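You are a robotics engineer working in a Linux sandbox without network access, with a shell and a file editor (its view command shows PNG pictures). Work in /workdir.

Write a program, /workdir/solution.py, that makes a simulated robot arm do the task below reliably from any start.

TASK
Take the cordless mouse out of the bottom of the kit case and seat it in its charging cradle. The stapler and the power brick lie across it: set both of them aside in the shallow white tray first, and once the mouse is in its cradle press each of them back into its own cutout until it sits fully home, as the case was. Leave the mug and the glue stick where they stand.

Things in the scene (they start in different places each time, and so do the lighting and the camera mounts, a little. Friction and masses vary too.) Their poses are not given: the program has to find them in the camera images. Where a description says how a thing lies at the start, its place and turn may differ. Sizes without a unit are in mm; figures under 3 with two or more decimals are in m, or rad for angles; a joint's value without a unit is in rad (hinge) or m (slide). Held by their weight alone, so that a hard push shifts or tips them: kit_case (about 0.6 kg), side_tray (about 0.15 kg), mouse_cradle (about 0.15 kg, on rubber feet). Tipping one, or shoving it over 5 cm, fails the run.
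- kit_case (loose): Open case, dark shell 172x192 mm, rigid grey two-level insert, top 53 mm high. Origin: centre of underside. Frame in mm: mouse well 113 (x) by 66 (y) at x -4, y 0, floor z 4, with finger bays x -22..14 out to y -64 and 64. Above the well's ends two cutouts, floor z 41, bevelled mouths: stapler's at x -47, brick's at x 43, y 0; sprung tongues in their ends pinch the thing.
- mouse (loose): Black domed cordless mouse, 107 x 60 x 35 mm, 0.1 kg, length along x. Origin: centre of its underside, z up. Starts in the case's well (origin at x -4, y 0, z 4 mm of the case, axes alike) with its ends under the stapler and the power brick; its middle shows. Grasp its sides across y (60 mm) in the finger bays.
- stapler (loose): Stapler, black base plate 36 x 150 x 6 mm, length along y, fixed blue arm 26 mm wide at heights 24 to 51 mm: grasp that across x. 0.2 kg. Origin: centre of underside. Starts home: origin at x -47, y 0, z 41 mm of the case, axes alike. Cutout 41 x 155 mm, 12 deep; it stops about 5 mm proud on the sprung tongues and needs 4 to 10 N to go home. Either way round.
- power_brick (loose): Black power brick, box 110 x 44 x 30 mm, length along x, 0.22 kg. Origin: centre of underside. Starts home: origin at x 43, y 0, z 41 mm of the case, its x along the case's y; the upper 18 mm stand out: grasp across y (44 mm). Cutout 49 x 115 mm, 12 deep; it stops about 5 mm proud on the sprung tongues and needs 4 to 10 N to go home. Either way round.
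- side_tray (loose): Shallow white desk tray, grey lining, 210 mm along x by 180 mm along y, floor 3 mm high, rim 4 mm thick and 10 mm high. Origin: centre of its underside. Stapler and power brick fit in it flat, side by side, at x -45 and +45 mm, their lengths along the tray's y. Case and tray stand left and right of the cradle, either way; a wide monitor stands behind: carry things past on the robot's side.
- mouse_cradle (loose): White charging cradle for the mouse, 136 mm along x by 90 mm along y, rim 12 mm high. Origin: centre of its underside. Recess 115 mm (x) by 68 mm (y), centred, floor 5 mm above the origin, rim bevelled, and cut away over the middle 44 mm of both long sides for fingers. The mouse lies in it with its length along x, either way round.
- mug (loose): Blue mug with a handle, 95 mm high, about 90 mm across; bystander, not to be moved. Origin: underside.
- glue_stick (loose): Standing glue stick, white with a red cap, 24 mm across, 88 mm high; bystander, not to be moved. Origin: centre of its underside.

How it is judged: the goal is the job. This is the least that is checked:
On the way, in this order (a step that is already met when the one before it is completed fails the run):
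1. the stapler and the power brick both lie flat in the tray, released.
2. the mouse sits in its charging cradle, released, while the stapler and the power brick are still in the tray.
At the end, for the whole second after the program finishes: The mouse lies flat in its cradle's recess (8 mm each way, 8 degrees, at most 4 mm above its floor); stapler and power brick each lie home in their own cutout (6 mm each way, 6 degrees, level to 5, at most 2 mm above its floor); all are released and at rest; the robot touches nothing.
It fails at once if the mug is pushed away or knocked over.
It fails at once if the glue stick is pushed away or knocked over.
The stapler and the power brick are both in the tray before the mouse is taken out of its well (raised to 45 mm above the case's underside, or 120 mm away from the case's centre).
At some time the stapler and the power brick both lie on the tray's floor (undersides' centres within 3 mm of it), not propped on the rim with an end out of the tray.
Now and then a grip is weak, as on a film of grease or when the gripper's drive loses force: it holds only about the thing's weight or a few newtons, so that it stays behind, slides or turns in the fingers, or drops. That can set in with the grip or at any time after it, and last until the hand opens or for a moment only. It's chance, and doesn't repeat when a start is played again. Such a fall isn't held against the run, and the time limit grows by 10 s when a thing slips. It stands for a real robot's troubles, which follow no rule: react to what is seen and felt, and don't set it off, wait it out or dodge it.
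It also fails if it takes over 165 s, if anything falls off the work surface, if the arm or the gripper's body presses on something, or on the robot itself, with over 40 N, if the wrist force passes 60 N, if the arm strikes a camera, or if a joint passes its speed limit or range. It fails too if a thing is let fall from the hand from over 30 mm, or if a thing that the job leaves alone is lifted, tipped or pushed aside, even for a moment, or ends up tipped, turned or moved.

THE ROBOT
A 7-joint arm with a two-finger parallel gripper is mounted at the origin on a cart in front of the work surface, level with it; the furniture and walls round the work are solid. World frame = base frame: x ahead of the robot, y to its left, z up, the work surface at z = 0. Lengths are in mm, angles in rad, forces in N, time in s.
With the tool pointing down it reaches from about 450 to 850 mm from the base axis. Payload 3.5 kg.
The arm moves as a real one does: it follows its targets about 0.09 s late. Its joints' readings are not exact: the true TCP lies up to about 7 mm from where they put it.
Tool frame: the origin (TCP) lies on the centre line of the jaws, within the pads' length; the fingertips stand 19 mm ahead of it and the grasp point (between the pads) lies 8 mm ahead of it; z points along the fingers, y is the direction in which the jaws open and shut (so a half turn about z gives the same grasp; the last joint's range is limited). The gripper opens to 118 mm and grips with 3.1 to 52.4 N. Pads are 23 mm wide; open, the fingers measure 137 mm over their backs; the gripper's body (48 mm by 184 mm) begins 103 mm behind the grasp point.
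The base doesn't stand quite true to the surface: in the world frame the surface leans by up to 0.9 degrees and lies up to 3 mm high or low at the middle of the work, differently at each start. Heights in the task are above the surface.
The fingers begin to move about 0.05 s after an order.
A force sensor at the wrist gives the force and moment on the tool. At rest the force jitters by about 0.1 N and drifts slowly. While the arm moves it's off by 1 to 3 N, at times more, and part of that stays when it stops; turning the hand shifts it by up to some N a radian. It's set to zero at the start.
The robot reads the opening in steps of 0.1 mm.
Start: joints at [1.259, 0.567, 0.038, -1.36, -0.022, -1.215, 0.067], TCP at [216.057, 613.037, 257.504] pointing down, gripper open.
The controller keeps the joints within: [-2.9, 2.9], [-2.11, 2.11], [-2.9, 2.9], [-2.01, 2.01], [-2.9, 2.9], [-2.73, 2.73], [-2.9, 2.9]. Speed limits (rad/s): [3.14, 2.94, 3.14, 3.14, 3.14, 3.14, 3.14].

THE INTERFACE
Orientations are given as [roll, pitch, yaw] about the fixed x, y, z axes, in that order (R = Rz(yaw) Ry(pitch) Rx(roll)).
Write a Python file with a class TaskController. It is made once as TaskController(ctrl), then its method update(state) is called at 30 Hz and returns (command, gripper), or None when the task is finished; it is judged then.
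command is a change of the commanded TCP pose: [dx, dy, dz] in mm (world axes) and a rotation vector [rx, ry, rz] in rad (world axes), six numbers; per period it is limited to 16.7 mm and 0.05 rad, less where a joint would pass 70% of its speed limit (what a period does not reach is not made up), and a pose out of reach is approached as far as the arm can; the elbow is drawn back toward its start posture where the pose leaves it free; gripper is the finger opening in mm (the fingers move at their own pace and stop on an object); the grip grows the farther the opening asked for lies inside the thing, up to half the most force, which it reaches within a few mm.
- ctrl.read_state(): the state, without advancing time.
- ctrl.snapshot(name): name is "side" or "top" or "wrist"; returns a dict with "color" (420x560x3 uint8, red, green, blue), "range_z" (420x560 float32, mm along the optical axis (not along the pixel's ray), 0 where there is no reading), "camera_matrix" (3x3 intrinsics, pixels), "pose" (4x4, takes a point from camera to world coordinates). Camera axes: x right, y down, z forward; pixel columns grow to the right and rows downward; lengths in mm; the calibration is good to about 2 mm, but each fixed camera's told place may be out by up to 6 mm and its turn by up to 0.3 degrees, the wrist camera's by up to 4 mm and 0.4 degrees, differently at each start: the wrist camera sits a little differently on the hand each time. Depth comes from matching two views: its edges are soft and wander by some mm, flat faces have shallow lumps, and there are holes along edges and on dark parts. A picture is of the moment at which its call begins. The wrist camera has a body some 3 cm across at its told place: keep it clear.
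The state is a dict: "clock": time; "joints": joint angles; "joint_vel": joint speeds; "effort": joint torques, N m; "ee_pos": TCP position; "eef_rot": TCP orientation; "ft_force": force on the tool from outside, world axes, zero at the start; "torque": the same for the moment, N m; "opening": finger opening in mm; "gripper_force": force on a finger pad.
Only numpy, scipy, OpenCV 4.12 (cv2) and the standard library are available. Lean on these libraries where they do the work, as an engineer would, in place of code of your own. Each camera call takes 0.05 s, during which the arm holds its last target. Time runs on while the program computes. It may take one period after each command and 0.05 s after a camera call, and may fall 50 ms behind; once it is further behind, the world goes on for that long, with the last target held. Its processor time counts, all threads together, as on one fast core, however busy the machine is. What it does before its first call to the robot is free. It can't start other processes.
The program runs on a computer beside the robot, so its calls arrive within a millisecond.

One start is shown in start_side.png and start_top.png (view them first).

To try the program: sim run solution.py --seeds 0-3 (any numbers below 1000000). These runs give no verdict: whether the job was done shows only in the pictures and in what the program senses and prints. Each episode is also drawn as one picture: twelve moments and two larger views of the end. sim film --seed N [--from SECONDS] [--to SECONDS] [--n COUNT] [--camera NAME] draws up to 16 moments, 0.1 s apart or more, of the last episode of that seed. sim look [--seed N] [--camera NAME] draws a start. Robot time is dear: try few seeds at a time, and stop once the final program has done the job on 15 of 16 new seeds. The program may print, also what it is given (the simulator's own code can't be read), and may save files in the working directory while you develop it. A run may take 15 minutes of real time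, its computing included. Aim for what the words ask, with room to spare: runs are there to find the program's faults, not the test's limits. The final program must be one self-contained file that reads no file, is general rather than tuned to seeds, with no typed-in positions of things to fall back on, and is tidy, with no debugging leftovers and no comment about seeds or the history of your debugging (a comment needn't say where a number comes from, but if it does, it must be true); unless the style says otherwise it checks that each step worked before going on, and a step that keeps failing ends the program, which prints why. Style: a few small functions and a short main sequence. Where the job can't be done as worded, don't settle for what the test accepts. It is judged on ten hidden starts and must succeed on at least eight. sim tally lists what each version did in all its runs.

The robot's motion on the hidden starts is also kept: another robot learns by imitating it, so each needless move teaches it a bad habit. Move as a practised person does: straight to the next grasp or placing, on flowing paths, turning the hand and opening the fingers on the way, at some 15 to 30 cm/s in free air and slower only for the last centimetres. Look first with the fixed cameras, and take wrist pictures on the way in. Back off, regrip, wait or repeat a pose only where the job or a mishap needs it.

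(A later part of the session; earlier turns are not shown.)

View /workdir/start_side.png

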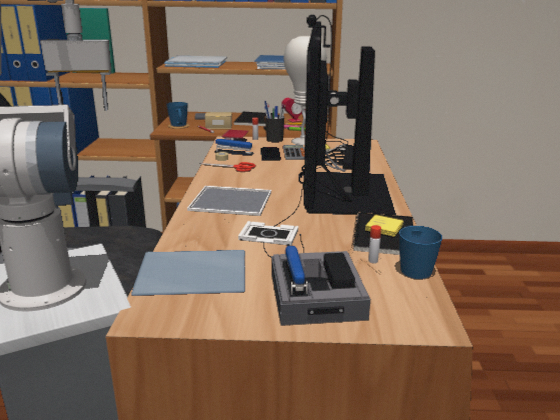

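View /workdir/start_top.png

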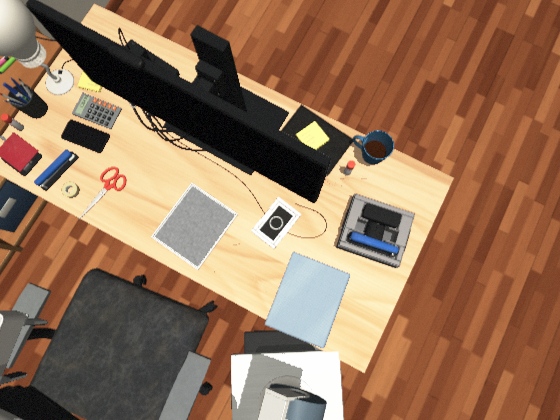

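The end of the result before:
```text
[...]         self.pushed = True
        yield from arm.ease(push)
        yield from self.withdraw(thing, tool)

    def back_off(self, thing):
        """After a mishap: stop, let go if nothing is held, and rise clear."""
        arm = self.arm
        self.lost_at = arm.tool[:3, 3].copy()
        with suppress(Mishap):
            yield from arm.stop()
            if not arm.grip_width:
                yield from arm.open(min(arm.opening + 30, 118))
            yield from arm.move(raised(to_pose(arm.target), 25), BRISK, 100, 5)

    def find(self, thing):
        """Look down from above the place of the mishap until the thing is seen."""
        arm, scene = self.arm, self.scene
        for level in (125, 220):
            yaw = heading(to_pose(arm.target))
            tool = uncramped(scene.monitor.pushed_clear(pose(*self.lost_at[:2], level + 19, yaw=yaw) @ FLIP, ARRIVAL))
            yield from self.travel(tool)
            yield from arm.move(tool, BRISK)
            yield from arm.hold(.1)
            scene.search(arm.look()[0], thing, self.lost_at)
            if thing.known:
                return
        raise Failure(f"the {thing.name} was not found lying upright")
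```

```bash
cd /workdir && sim run solution.py --seeds 24,300-302 | tee -a final.txt
```

```text
seed 24: ran (49.95 s, 0.43 s of it while the program computed)
  peaks (forces smoothed over 0.04 s; joint_speed as a share of its limit): {'wrist_N': 19.92, 'joint_speed': 0.69}
  printed:
    power brick: it slipped out of the fingers
    done
seed 300: ran (48.01 s, 0.39 s of it while the program computed)
  peaks (forces smoothed over 0.04 s; joint_speed as a share of its limit): {'wrist_N': 25.09, 'joint_speed': 0.56}
  printed:
    mouse: it slipped out of the fingers
    done
seed 301: ran (42.92 s, 0.27 s of it while the program computed)
  peaks (forces smoothed over 0.04 s; joint_speed as a share of its limit): {'wrist_N': 20.81, 'joint_speed': 0.45}
  printed:
    done
seed 302: ran (46.73 s, 0.28 s of it while the program computed)
  peaks (forces smoothed over 0.04 s; joint_speed as a share of its limit): {'wrist_N': 25.9, 'joint_speed': 0.43}
  printed:
    mouse: it slipped out of the fingers
    done
seed 24 drawn, picture: /workdir/pics/film_107_24.png
seed 300 drawn, picture: /workdir/pics/film_107_300.png
seed 301 drawn, picture: /workdir/pics/film_107_301.png
seed 302 drawn, picture: /workdir/pics/film_107_302.png
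4 run
```

```bash
cd /workdir && cat > ends.py <<'E'
import cv2,sys,glob,os,numpy as np
ims=[]
for s in sys.argv[1:]:
    f=max(glob.glob(f'pics/film_*_{s}.png'),key=os.path.getmtime);im=cv2.imread(f)
    a=im[675:,:600];b=cv2.resize(im[675+100:675+400,700:1100],(600,450));r=np.hstack([a,b]);r=cv2.resize(r,None,fx=.75,fy=.75,interpolation=cv2.INTER_AREA);cv2.putText(r,s,(5,45),0,.9,(0,0,255),2);ims.append(r)
if len(ims)%2: ims.append(ims[0]*0)
cv2.imwrite('pics/ends.png',np.vstack([np.hstack(ims[k:k+2]) for k in range(0,len(ims),2)]))
E
python3 ends.py 24 300 301 302; sim tally | tail -4
```

View /workdir/pics/ends.png

```text
version 13, dev.py: 3 runs, on seeds 20,38,203; peak wrist force 30 N, highest fall 2 mm, largest shift of a thing to be left alone 0 mm
version 14, dev.py: 3 runs, on seeds 35-36,203; peak wrist force 32 N, highest fall 0 mm, largest shift of a thing to be left alone 0 mm
version 15, dev.py: 3 runs, on seeds 26,104,203; peak wrist force 28 N, highest fall 0 mm, largest shift of a thing to be left alone 0 mm
version 16, solution.py as it stands: 4 runs, on seeds 24,300-302; peak wrist force 26 N, highest fall 1 mm, largest shift of a thing to be left alone 0 mm
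```

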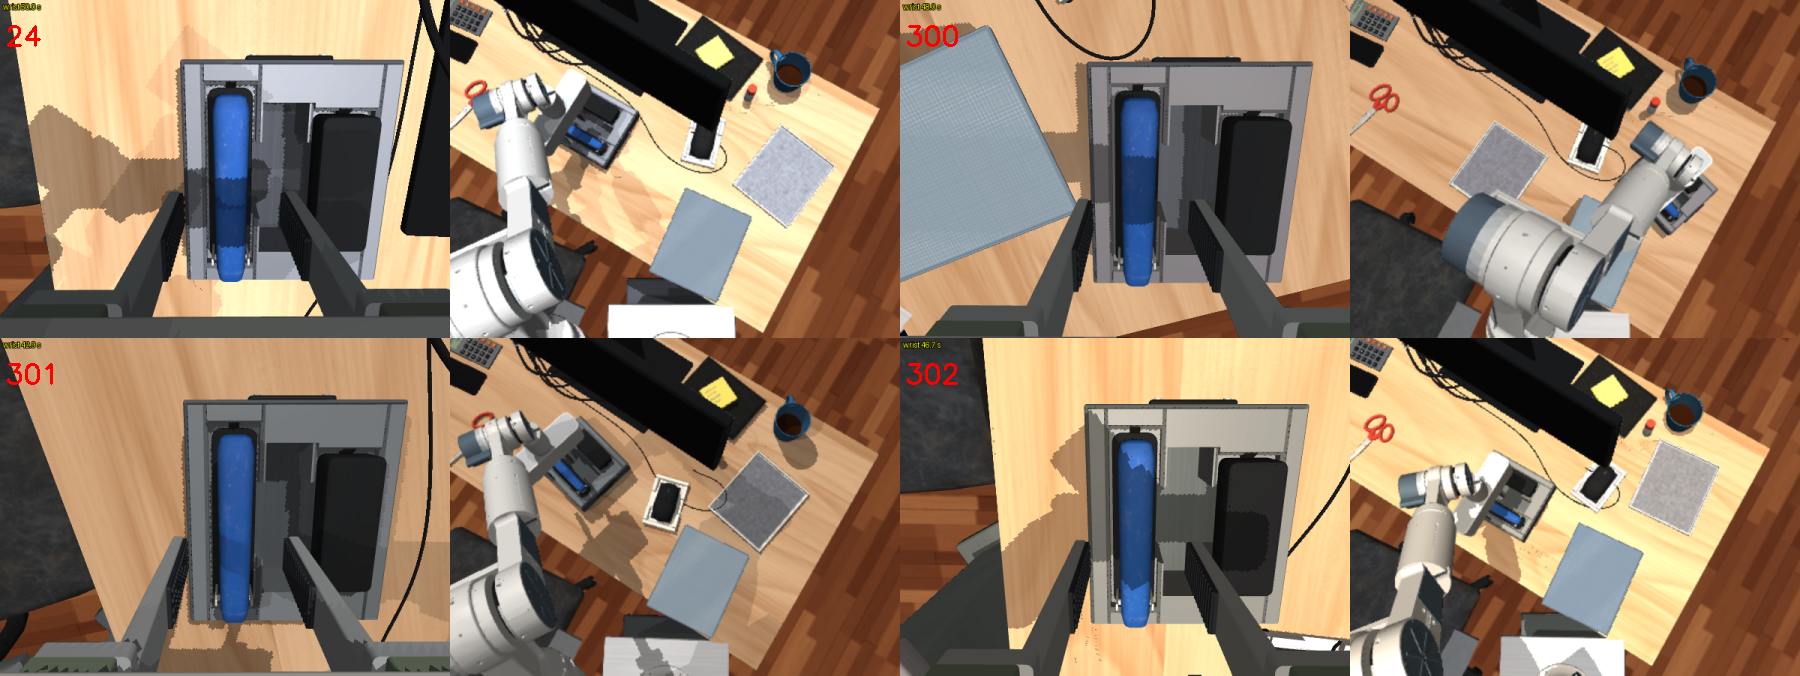

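```bash
cd /workdir && sim run solution.py --seeds 303-306 | tee -a final.txt; python3 ends.py 303 304 305 306
```

View /workdir/pics/ends.png

```text
seed 303: ran (42.29 s, 0.24 s of it while the program computed)
  peaks (forces smoothed over 0.04 s; joint_speed as a share of its limit): {'wrist_N': 22.52, 'joint_speed': 0.42}
  printed:
    done
seed 304: ran (47.21 s, 0.21 s of it while the program computed)
  peaks (forces smoothed over 0.04 s; joint_speed as a share of its limit): {'wrist_N': 22.63, 'joint_speed': 0.4}
  printed:
    done
seed 305: ran (43.27 s, 0.22 s of it while the program computed)
  peaks (forces smoothed over 0.04 s; joint_speed as a share of its limit): {'wrist_N': 22.79, 'joint_speed': 0.44}
  printed:
    done
seed 306: ran (43.0 s, 0.28 s of it while the program computed)
  peaks (forces smoothed over 0.04 s; joint_speed as a share of its limit): {'wrist_N': 18.72, 'joint_speed': 0.37}
  printed:
    done
seed 303 drawn, picture: /workdir/pics/film_111_303.png
seed 304 drawn, picture: /workdir/pics/film_111_304.png
seed 305 drawn, picture: /workdir/pics/film_111_305.png
seed 306 drawn, picture: /workdir/pics/film_111_306.png
4 run
```

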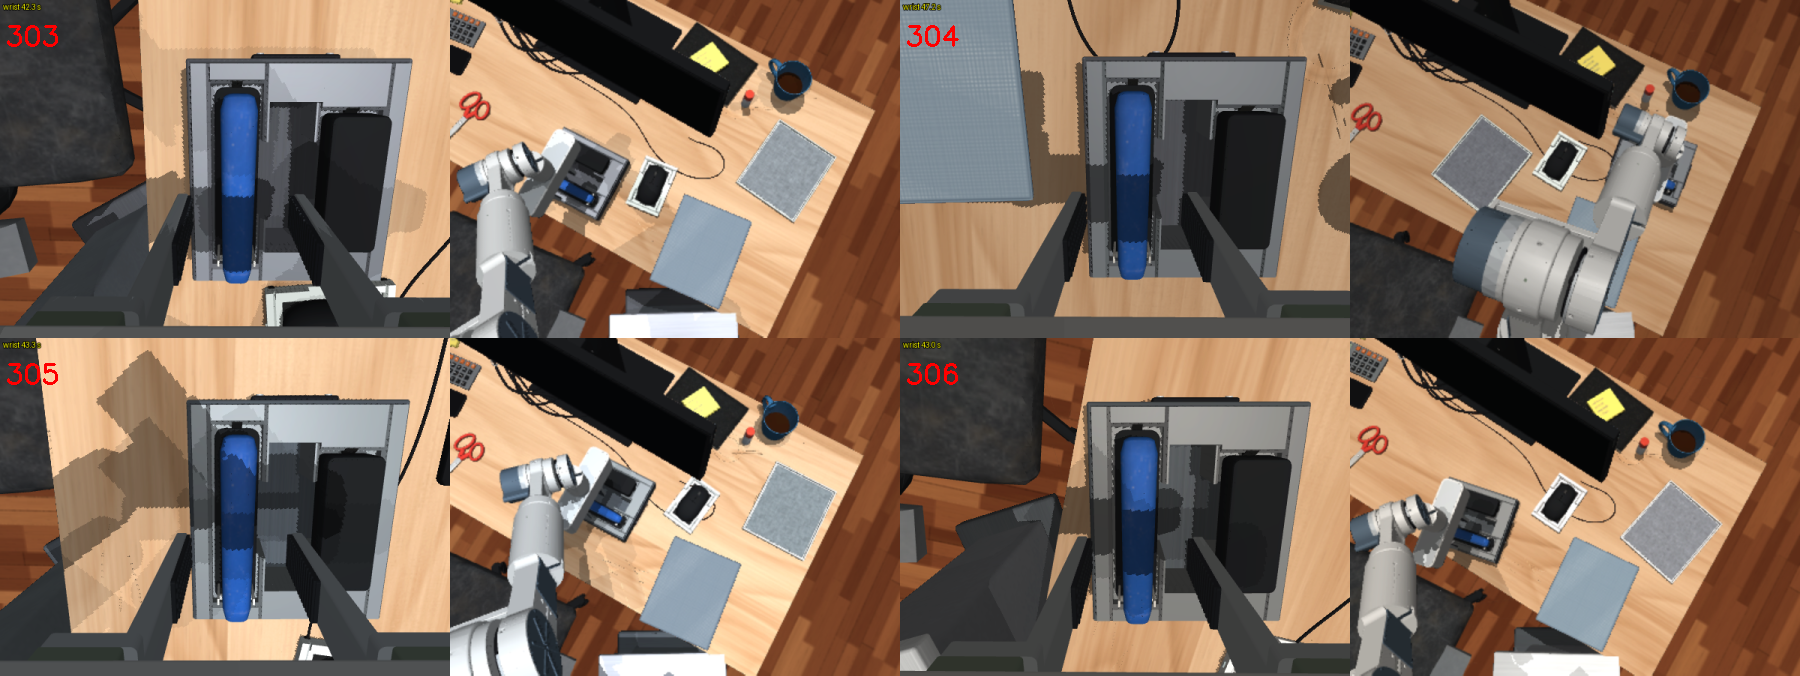

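```bash
cd /workdir && sim run solution.py --seeds 307-310 | tee -a final.txt; python3 ends.py 307 308 309 310
```

View /workdir/pics/ends.png

```text
seed 307: ran (44.31 s, 0.29 s of it while the program computed)
  peaks (forces smoothed over 0.04 s; joint_speed as a share of its limit): {'wrist_N': 22.63, 'joint_speed': 0.34}
  printed:
    done
seed 308: ran (46.52 s, 0.18 s of it while the program computed)
  peaks (forces smoothed over 0.04 s; joint_speed as a share of its limit): {'wrist_N': 26.64, 'joint_speed': 0.47}
  printed:
    done
seed 309: ran (44.41 s, 0.23 s of it while the program computed)
  peaks (forces smoothed over 0.04 s; joint_speed as a share of its limit): {'wrist_N': 23.75, 'joint_speed': 0.37}
  printed:
    done
seed 310: ran (41.46 s, 0.24 s of it while the program computed)
  peaks (forces smoothed over 0.04 s; joint_speed as a share of its limit): {'wrist_N': 22.89, 'joint_speed': 0.4}
  printed:
    done
seed 307 drawn, picture: /workdir/pics/film_115_307.png
seed 308 drawn, picture: /workdir/pics/film_115_308.png
seed 309 drawn, picture: /workdir/pics/film_115_309.png
seed 310 drawn, picture: /workdir/pics/film_115_310.png
4 run
```

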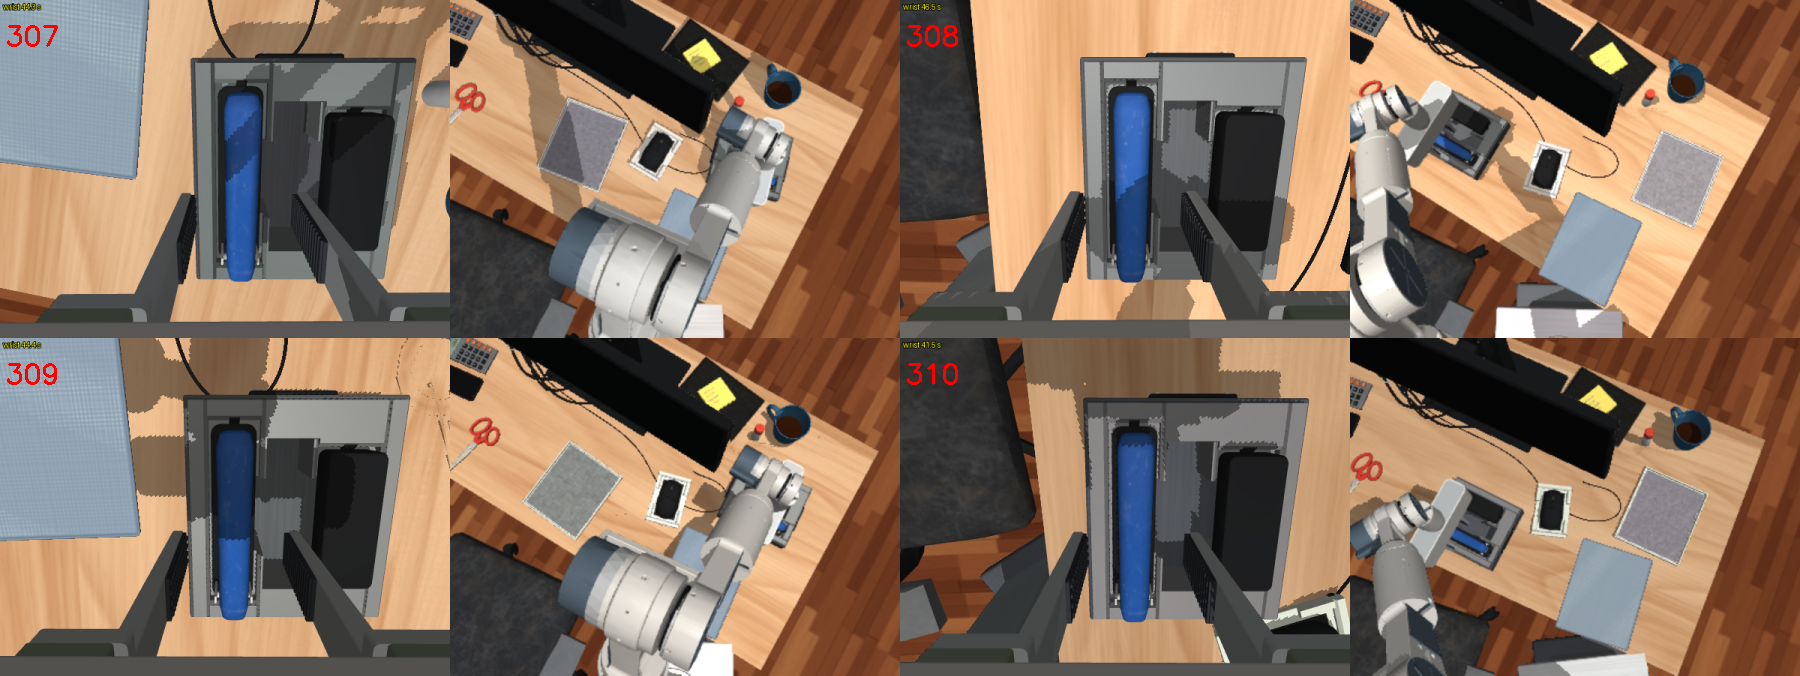

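```bash
cd /workdir && sim run solution.py --seeds 311-315 | tee -a final.txt; python3 ends.py 311 312 313 314 315; sim tally | tail -8
```

View /workdir/pics/ends.png

```text
seed 311: ran (47.24 s, 0.23 s of it while the program computed)
  peaks (forces smoothed over 0.04 s; joint_speed as a share of its limit): {'wrist_N': 20.99, 'joint_speed': 0.44}
  printed:
    done
seed 312: ran (46.38 s, 0.27 s of it while the program computed)
  peaks (forces smoothed over 0.04 s; joint_speed as a share of its limit): {'wrist_N': 23.38, 'joint_speed': 0.27}
  printed:
    done
seed 313: ran (52.68 s, 0.33 s of it while the program computed)
  peaks (forces smoothed over 0.04 s; joint_speed as a share of its limit): {'wrist_N': 27.69, 'joint_speed': 0.39}
  printed:
    power brick: it slipped out of the fingers
    done
seed 314: ran (44.23 s, 0.34 s of it while the program computed)
  peaks (forces smoothed over 0.04 s; joint_speed as a share of its limit): {'wrist_N': 28.37, 'joint_speed': 0.49}
  printed:
    done
seed 315: ran (45.99 s, 0.21 s of it while the program computed)
  peaks (forces smoothed over 0.04 s; joint_speed as a share of its limit): {'wrist_N': 25.85, 'joint_speed': 0.33}
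  printed:
    done
seed 311 drawn, picture: /workdir/pics/film_120_311.png
seed 312 drawn, picture: /workdir/pics/film_120_312.png
seed 313 drawn, picture: /workdir/pics/film_120_313.png
seed 314 drawn, picture: /workdir/pics/film_120_314.png
seed 315 drawn, picture: /workdir/pics/film_120_315.png
5 run
version 9, dev.py: 4 runs, on seeds 1-2,17,34; peak wrist force 28 N, highest fall 2 mm, largest shift of a thing to be left alone 0 mm
version 10, dev.py: 4 runs, on seeds 100-103; peak wrist force 27 N, highest fall 2 mm, largest shift of a thing to be left alone 0 mm
version 11, solution.py: 4 runs, on seeds 200-203; peak wrist force 25 N, highest fall 2 mm, largest shift of a thing to be left alone 0 mm
version 12, dev2.py: 1 runs, on seeds 203; peak wrist force 3 N, highest fall 0 mm, largest shift of a thing to be left alone 0 mm
version 13, dev.py: 3 runs, on seeds 20,38,203; peak wrist force 30 N, highest fall 2 mm, largest shift of a thing to be left alone 0 mm
version 14, dev.py: 3 runs, on seeds 35-36,203; peak wrist force 32 N, highest fall 0 mm, largest shift of a thing to be left alone 0 mm
version 15, dev.py: 3 runs, on seeds 26,104,203; peak wrist force 28 N, highest fall 0 mm, largest shift of a thing to be left alone 0 mm
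version 16, solution.py as it stands: 17 runs, on seeds 24,300-315; peak wrist force 28 N, highest fall 4 mm, largest shift of a thing to be left alone 0 mm
```

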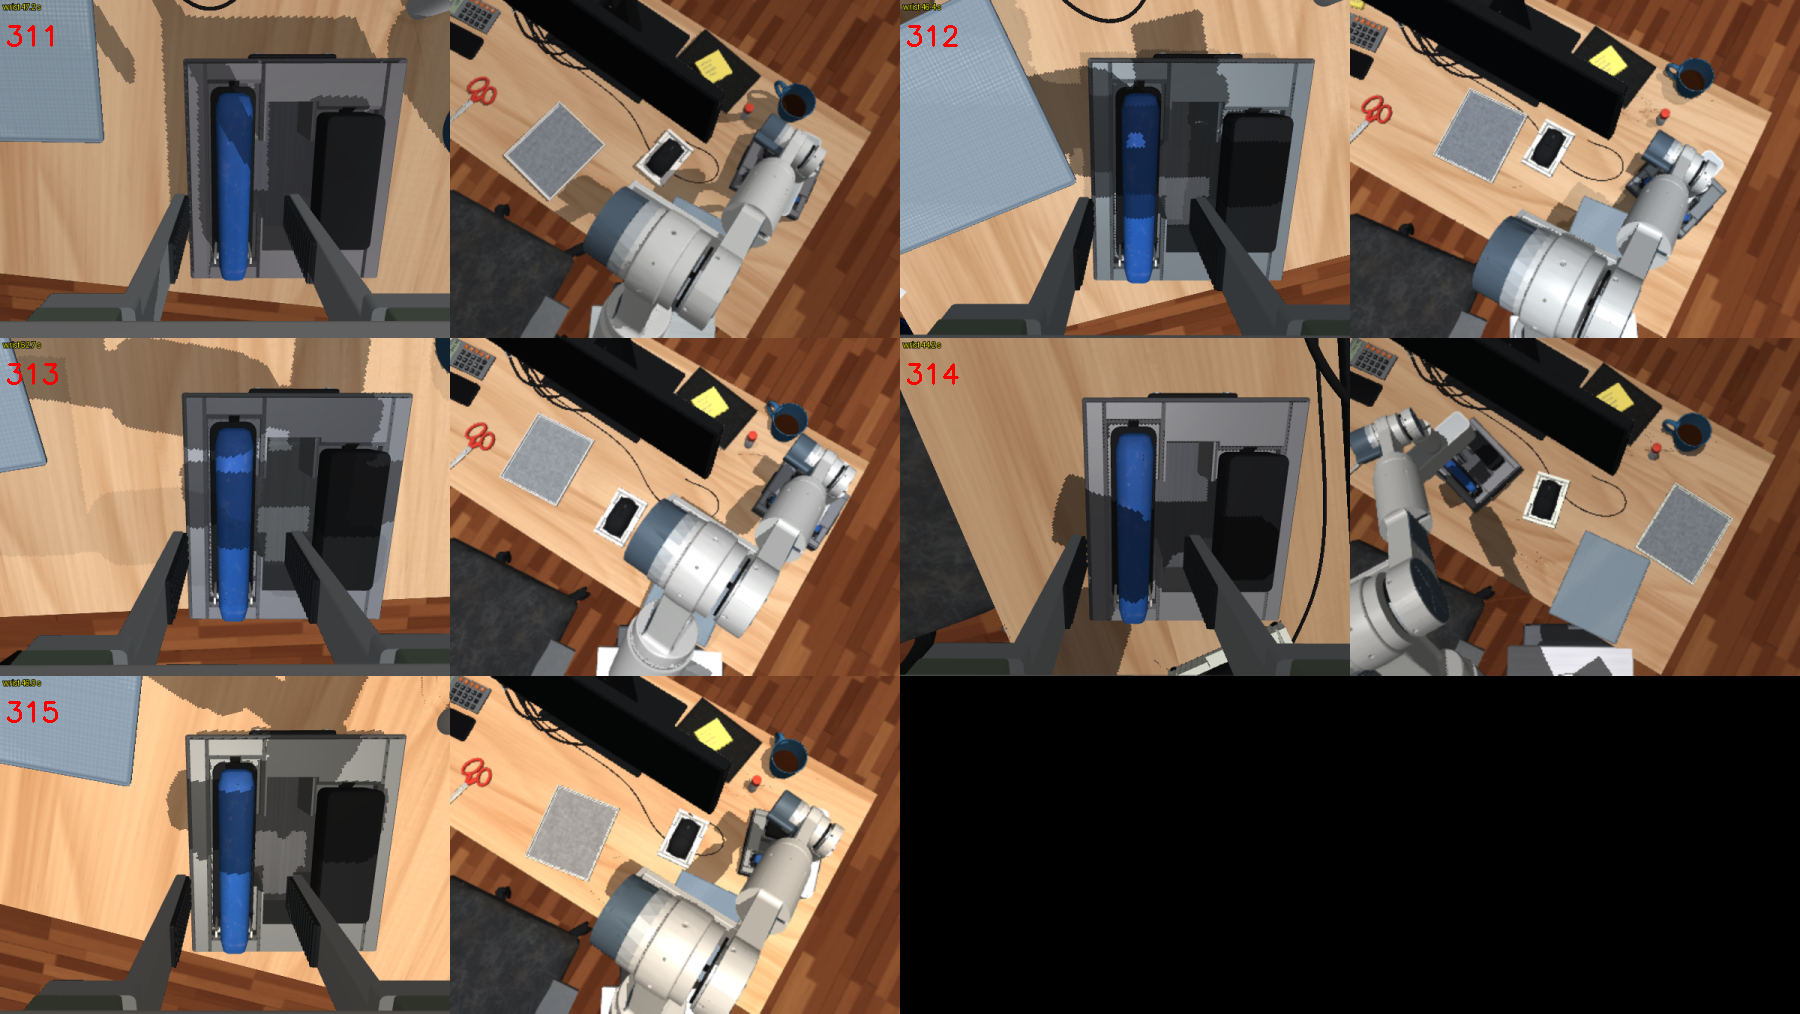

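```bash
cd /workdir && grep -n -i "seed\|dbg\|debug\|pickle\|todo:\|[^._]open(" solution.py; grep -n "print(\|^import\|^from" solution.py; grep -n "#" solution.py | grep -v -- "-----" | cut -c1-150; wc -l solution.py
```

```text
604:    def open(self, width, push=0):
6:from collections import Counter, deque
7:from contextlib import suppress
8:from dataclasses import dataclass
9:from itertools import product
11:import cv2
12:import numpy as np
13:from scipy.optimize import least_squares
14:from scipy.spatial.transform import Rotation
15:from scipy.special import expit
753:            print("done")
755:            print("stopped:", failure)
786:                print(f"{thing.name}: {mishap}")
54:# The level rectangles (length, width, height) that make up each holder's silhouette.
65:    depth: float   # how far down from its top the shape is true to the thing
67:    taper: float = 0   # share by which it widens from its middle to its front end
82:    size: tuple          # length, width where it is gripped, height
85:    observable: tuple    # which of x, y, z, roll, pitch, yaw its top shows well
86:    seats: dict          # holder -> its pose there
88:    local: np.ndarray = None   # its last known pose in that holder
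89:    known: bool = True   # False from a mishap until it is seen again
169:CELL = 4   # of the maps of the desk
208:    # The ripple keeps the normalised correlation defined where a map is blank.
243:    # Seen from above, the face looks about 3 mm farther away than it does from the wrist.
300:    outside = np.clip(np.maximum(3 * tint - .8, -6 * tint - 1.5), 0, 1)   # wood, or a blue folder
370:PINCH = pose(-7, 0, 17)   # about here a held thing pivots between the pads
373:# Spheres (x, y, z, radius) in the tool frame: gripper body, fingers, camera, wrist.
379:FOLDED = 472   # the elbow's limit keeps the wrist about this far from the shoulder
380:SWING = 20     # or this much less, with the elbow swung out
381:# The left outline of the wrist's motor and the forearm: (ahead, left) of the wrist.
383:MOTOR_PADDING = 7   # so far from the fingers, its place is less certain than theirs
384:LEVER = 250   # mm of travel that a radian of turning counts for
427:        self.elbow = 0   # the arm's third joint, as it stands now
477:STIFFNESS = 18   # N per mm that the target lies inside an obstacle
487:        self.recent = deque([self.target], maxlen=4)   # the arm is about where the oldest one is
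530:            # Near its limits the arm drops part of a command: ease off and send that part again.
582:                shove = felt[:2] + .15 * felt[2] * goal[:2] / norm(goal[:2])   # pressing, the arm skids outward
585:            else:   # only a standing error is trimmed: the arm works off the passing ones itself
613:MARGIN = 10          # gap to the monitor at a grasp or a placing
614:ARRIVAL = 18         # the same on arriving over one
615:FIRST_ARRIVAL = 30   # the same before the wrist camera has corrected the top camera
616:HEADROOM = 14        # gap to what the hand travels over
619:# How a thing is lowered into each holder: mouth, touch, limit and overrun of Arm.lower.
636:        if found["cradle"][0] < .7:   # the monitor can hide it from above
641:        self.clutter = np.zeros((0, 3))   # what was seen round a thing that had to be searched for
742:        self.grasp = None   # the tool's pose in the frame of the thing in hand
743:        self.lost_at = None   # where the hand was at the last mishap
744:        self.pushed = False   # whether the thing last placed has had a push with the fingers
790:    # -- planning
821:        if thing.name == "power brick":   # taken by its ends, the hand is slimmer toward the monitor
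823:        if thing.name == "mouse":   # its finger bays allow little lean, its round sides a little roll
845:            if holder != "cradle":   # there the mouse can be turned down flat from any lean
866:    # -- moving
912:        for turn, slide in product((0, 15, -15, 35, -35, 55, -55), (0, 10, 20)):   # it may have slipped
920:        too_far = .35 * T[:3, 0] @ tool[:3, 0]   # in the hand, a thing measures a little too far ahead
930:        # Leaned, its low end lands first and it then turns flat between the pads.
935:        if holder != "tray":   # a tight fit needs a sharp picture, from close to the final posture
986 solution.py
```

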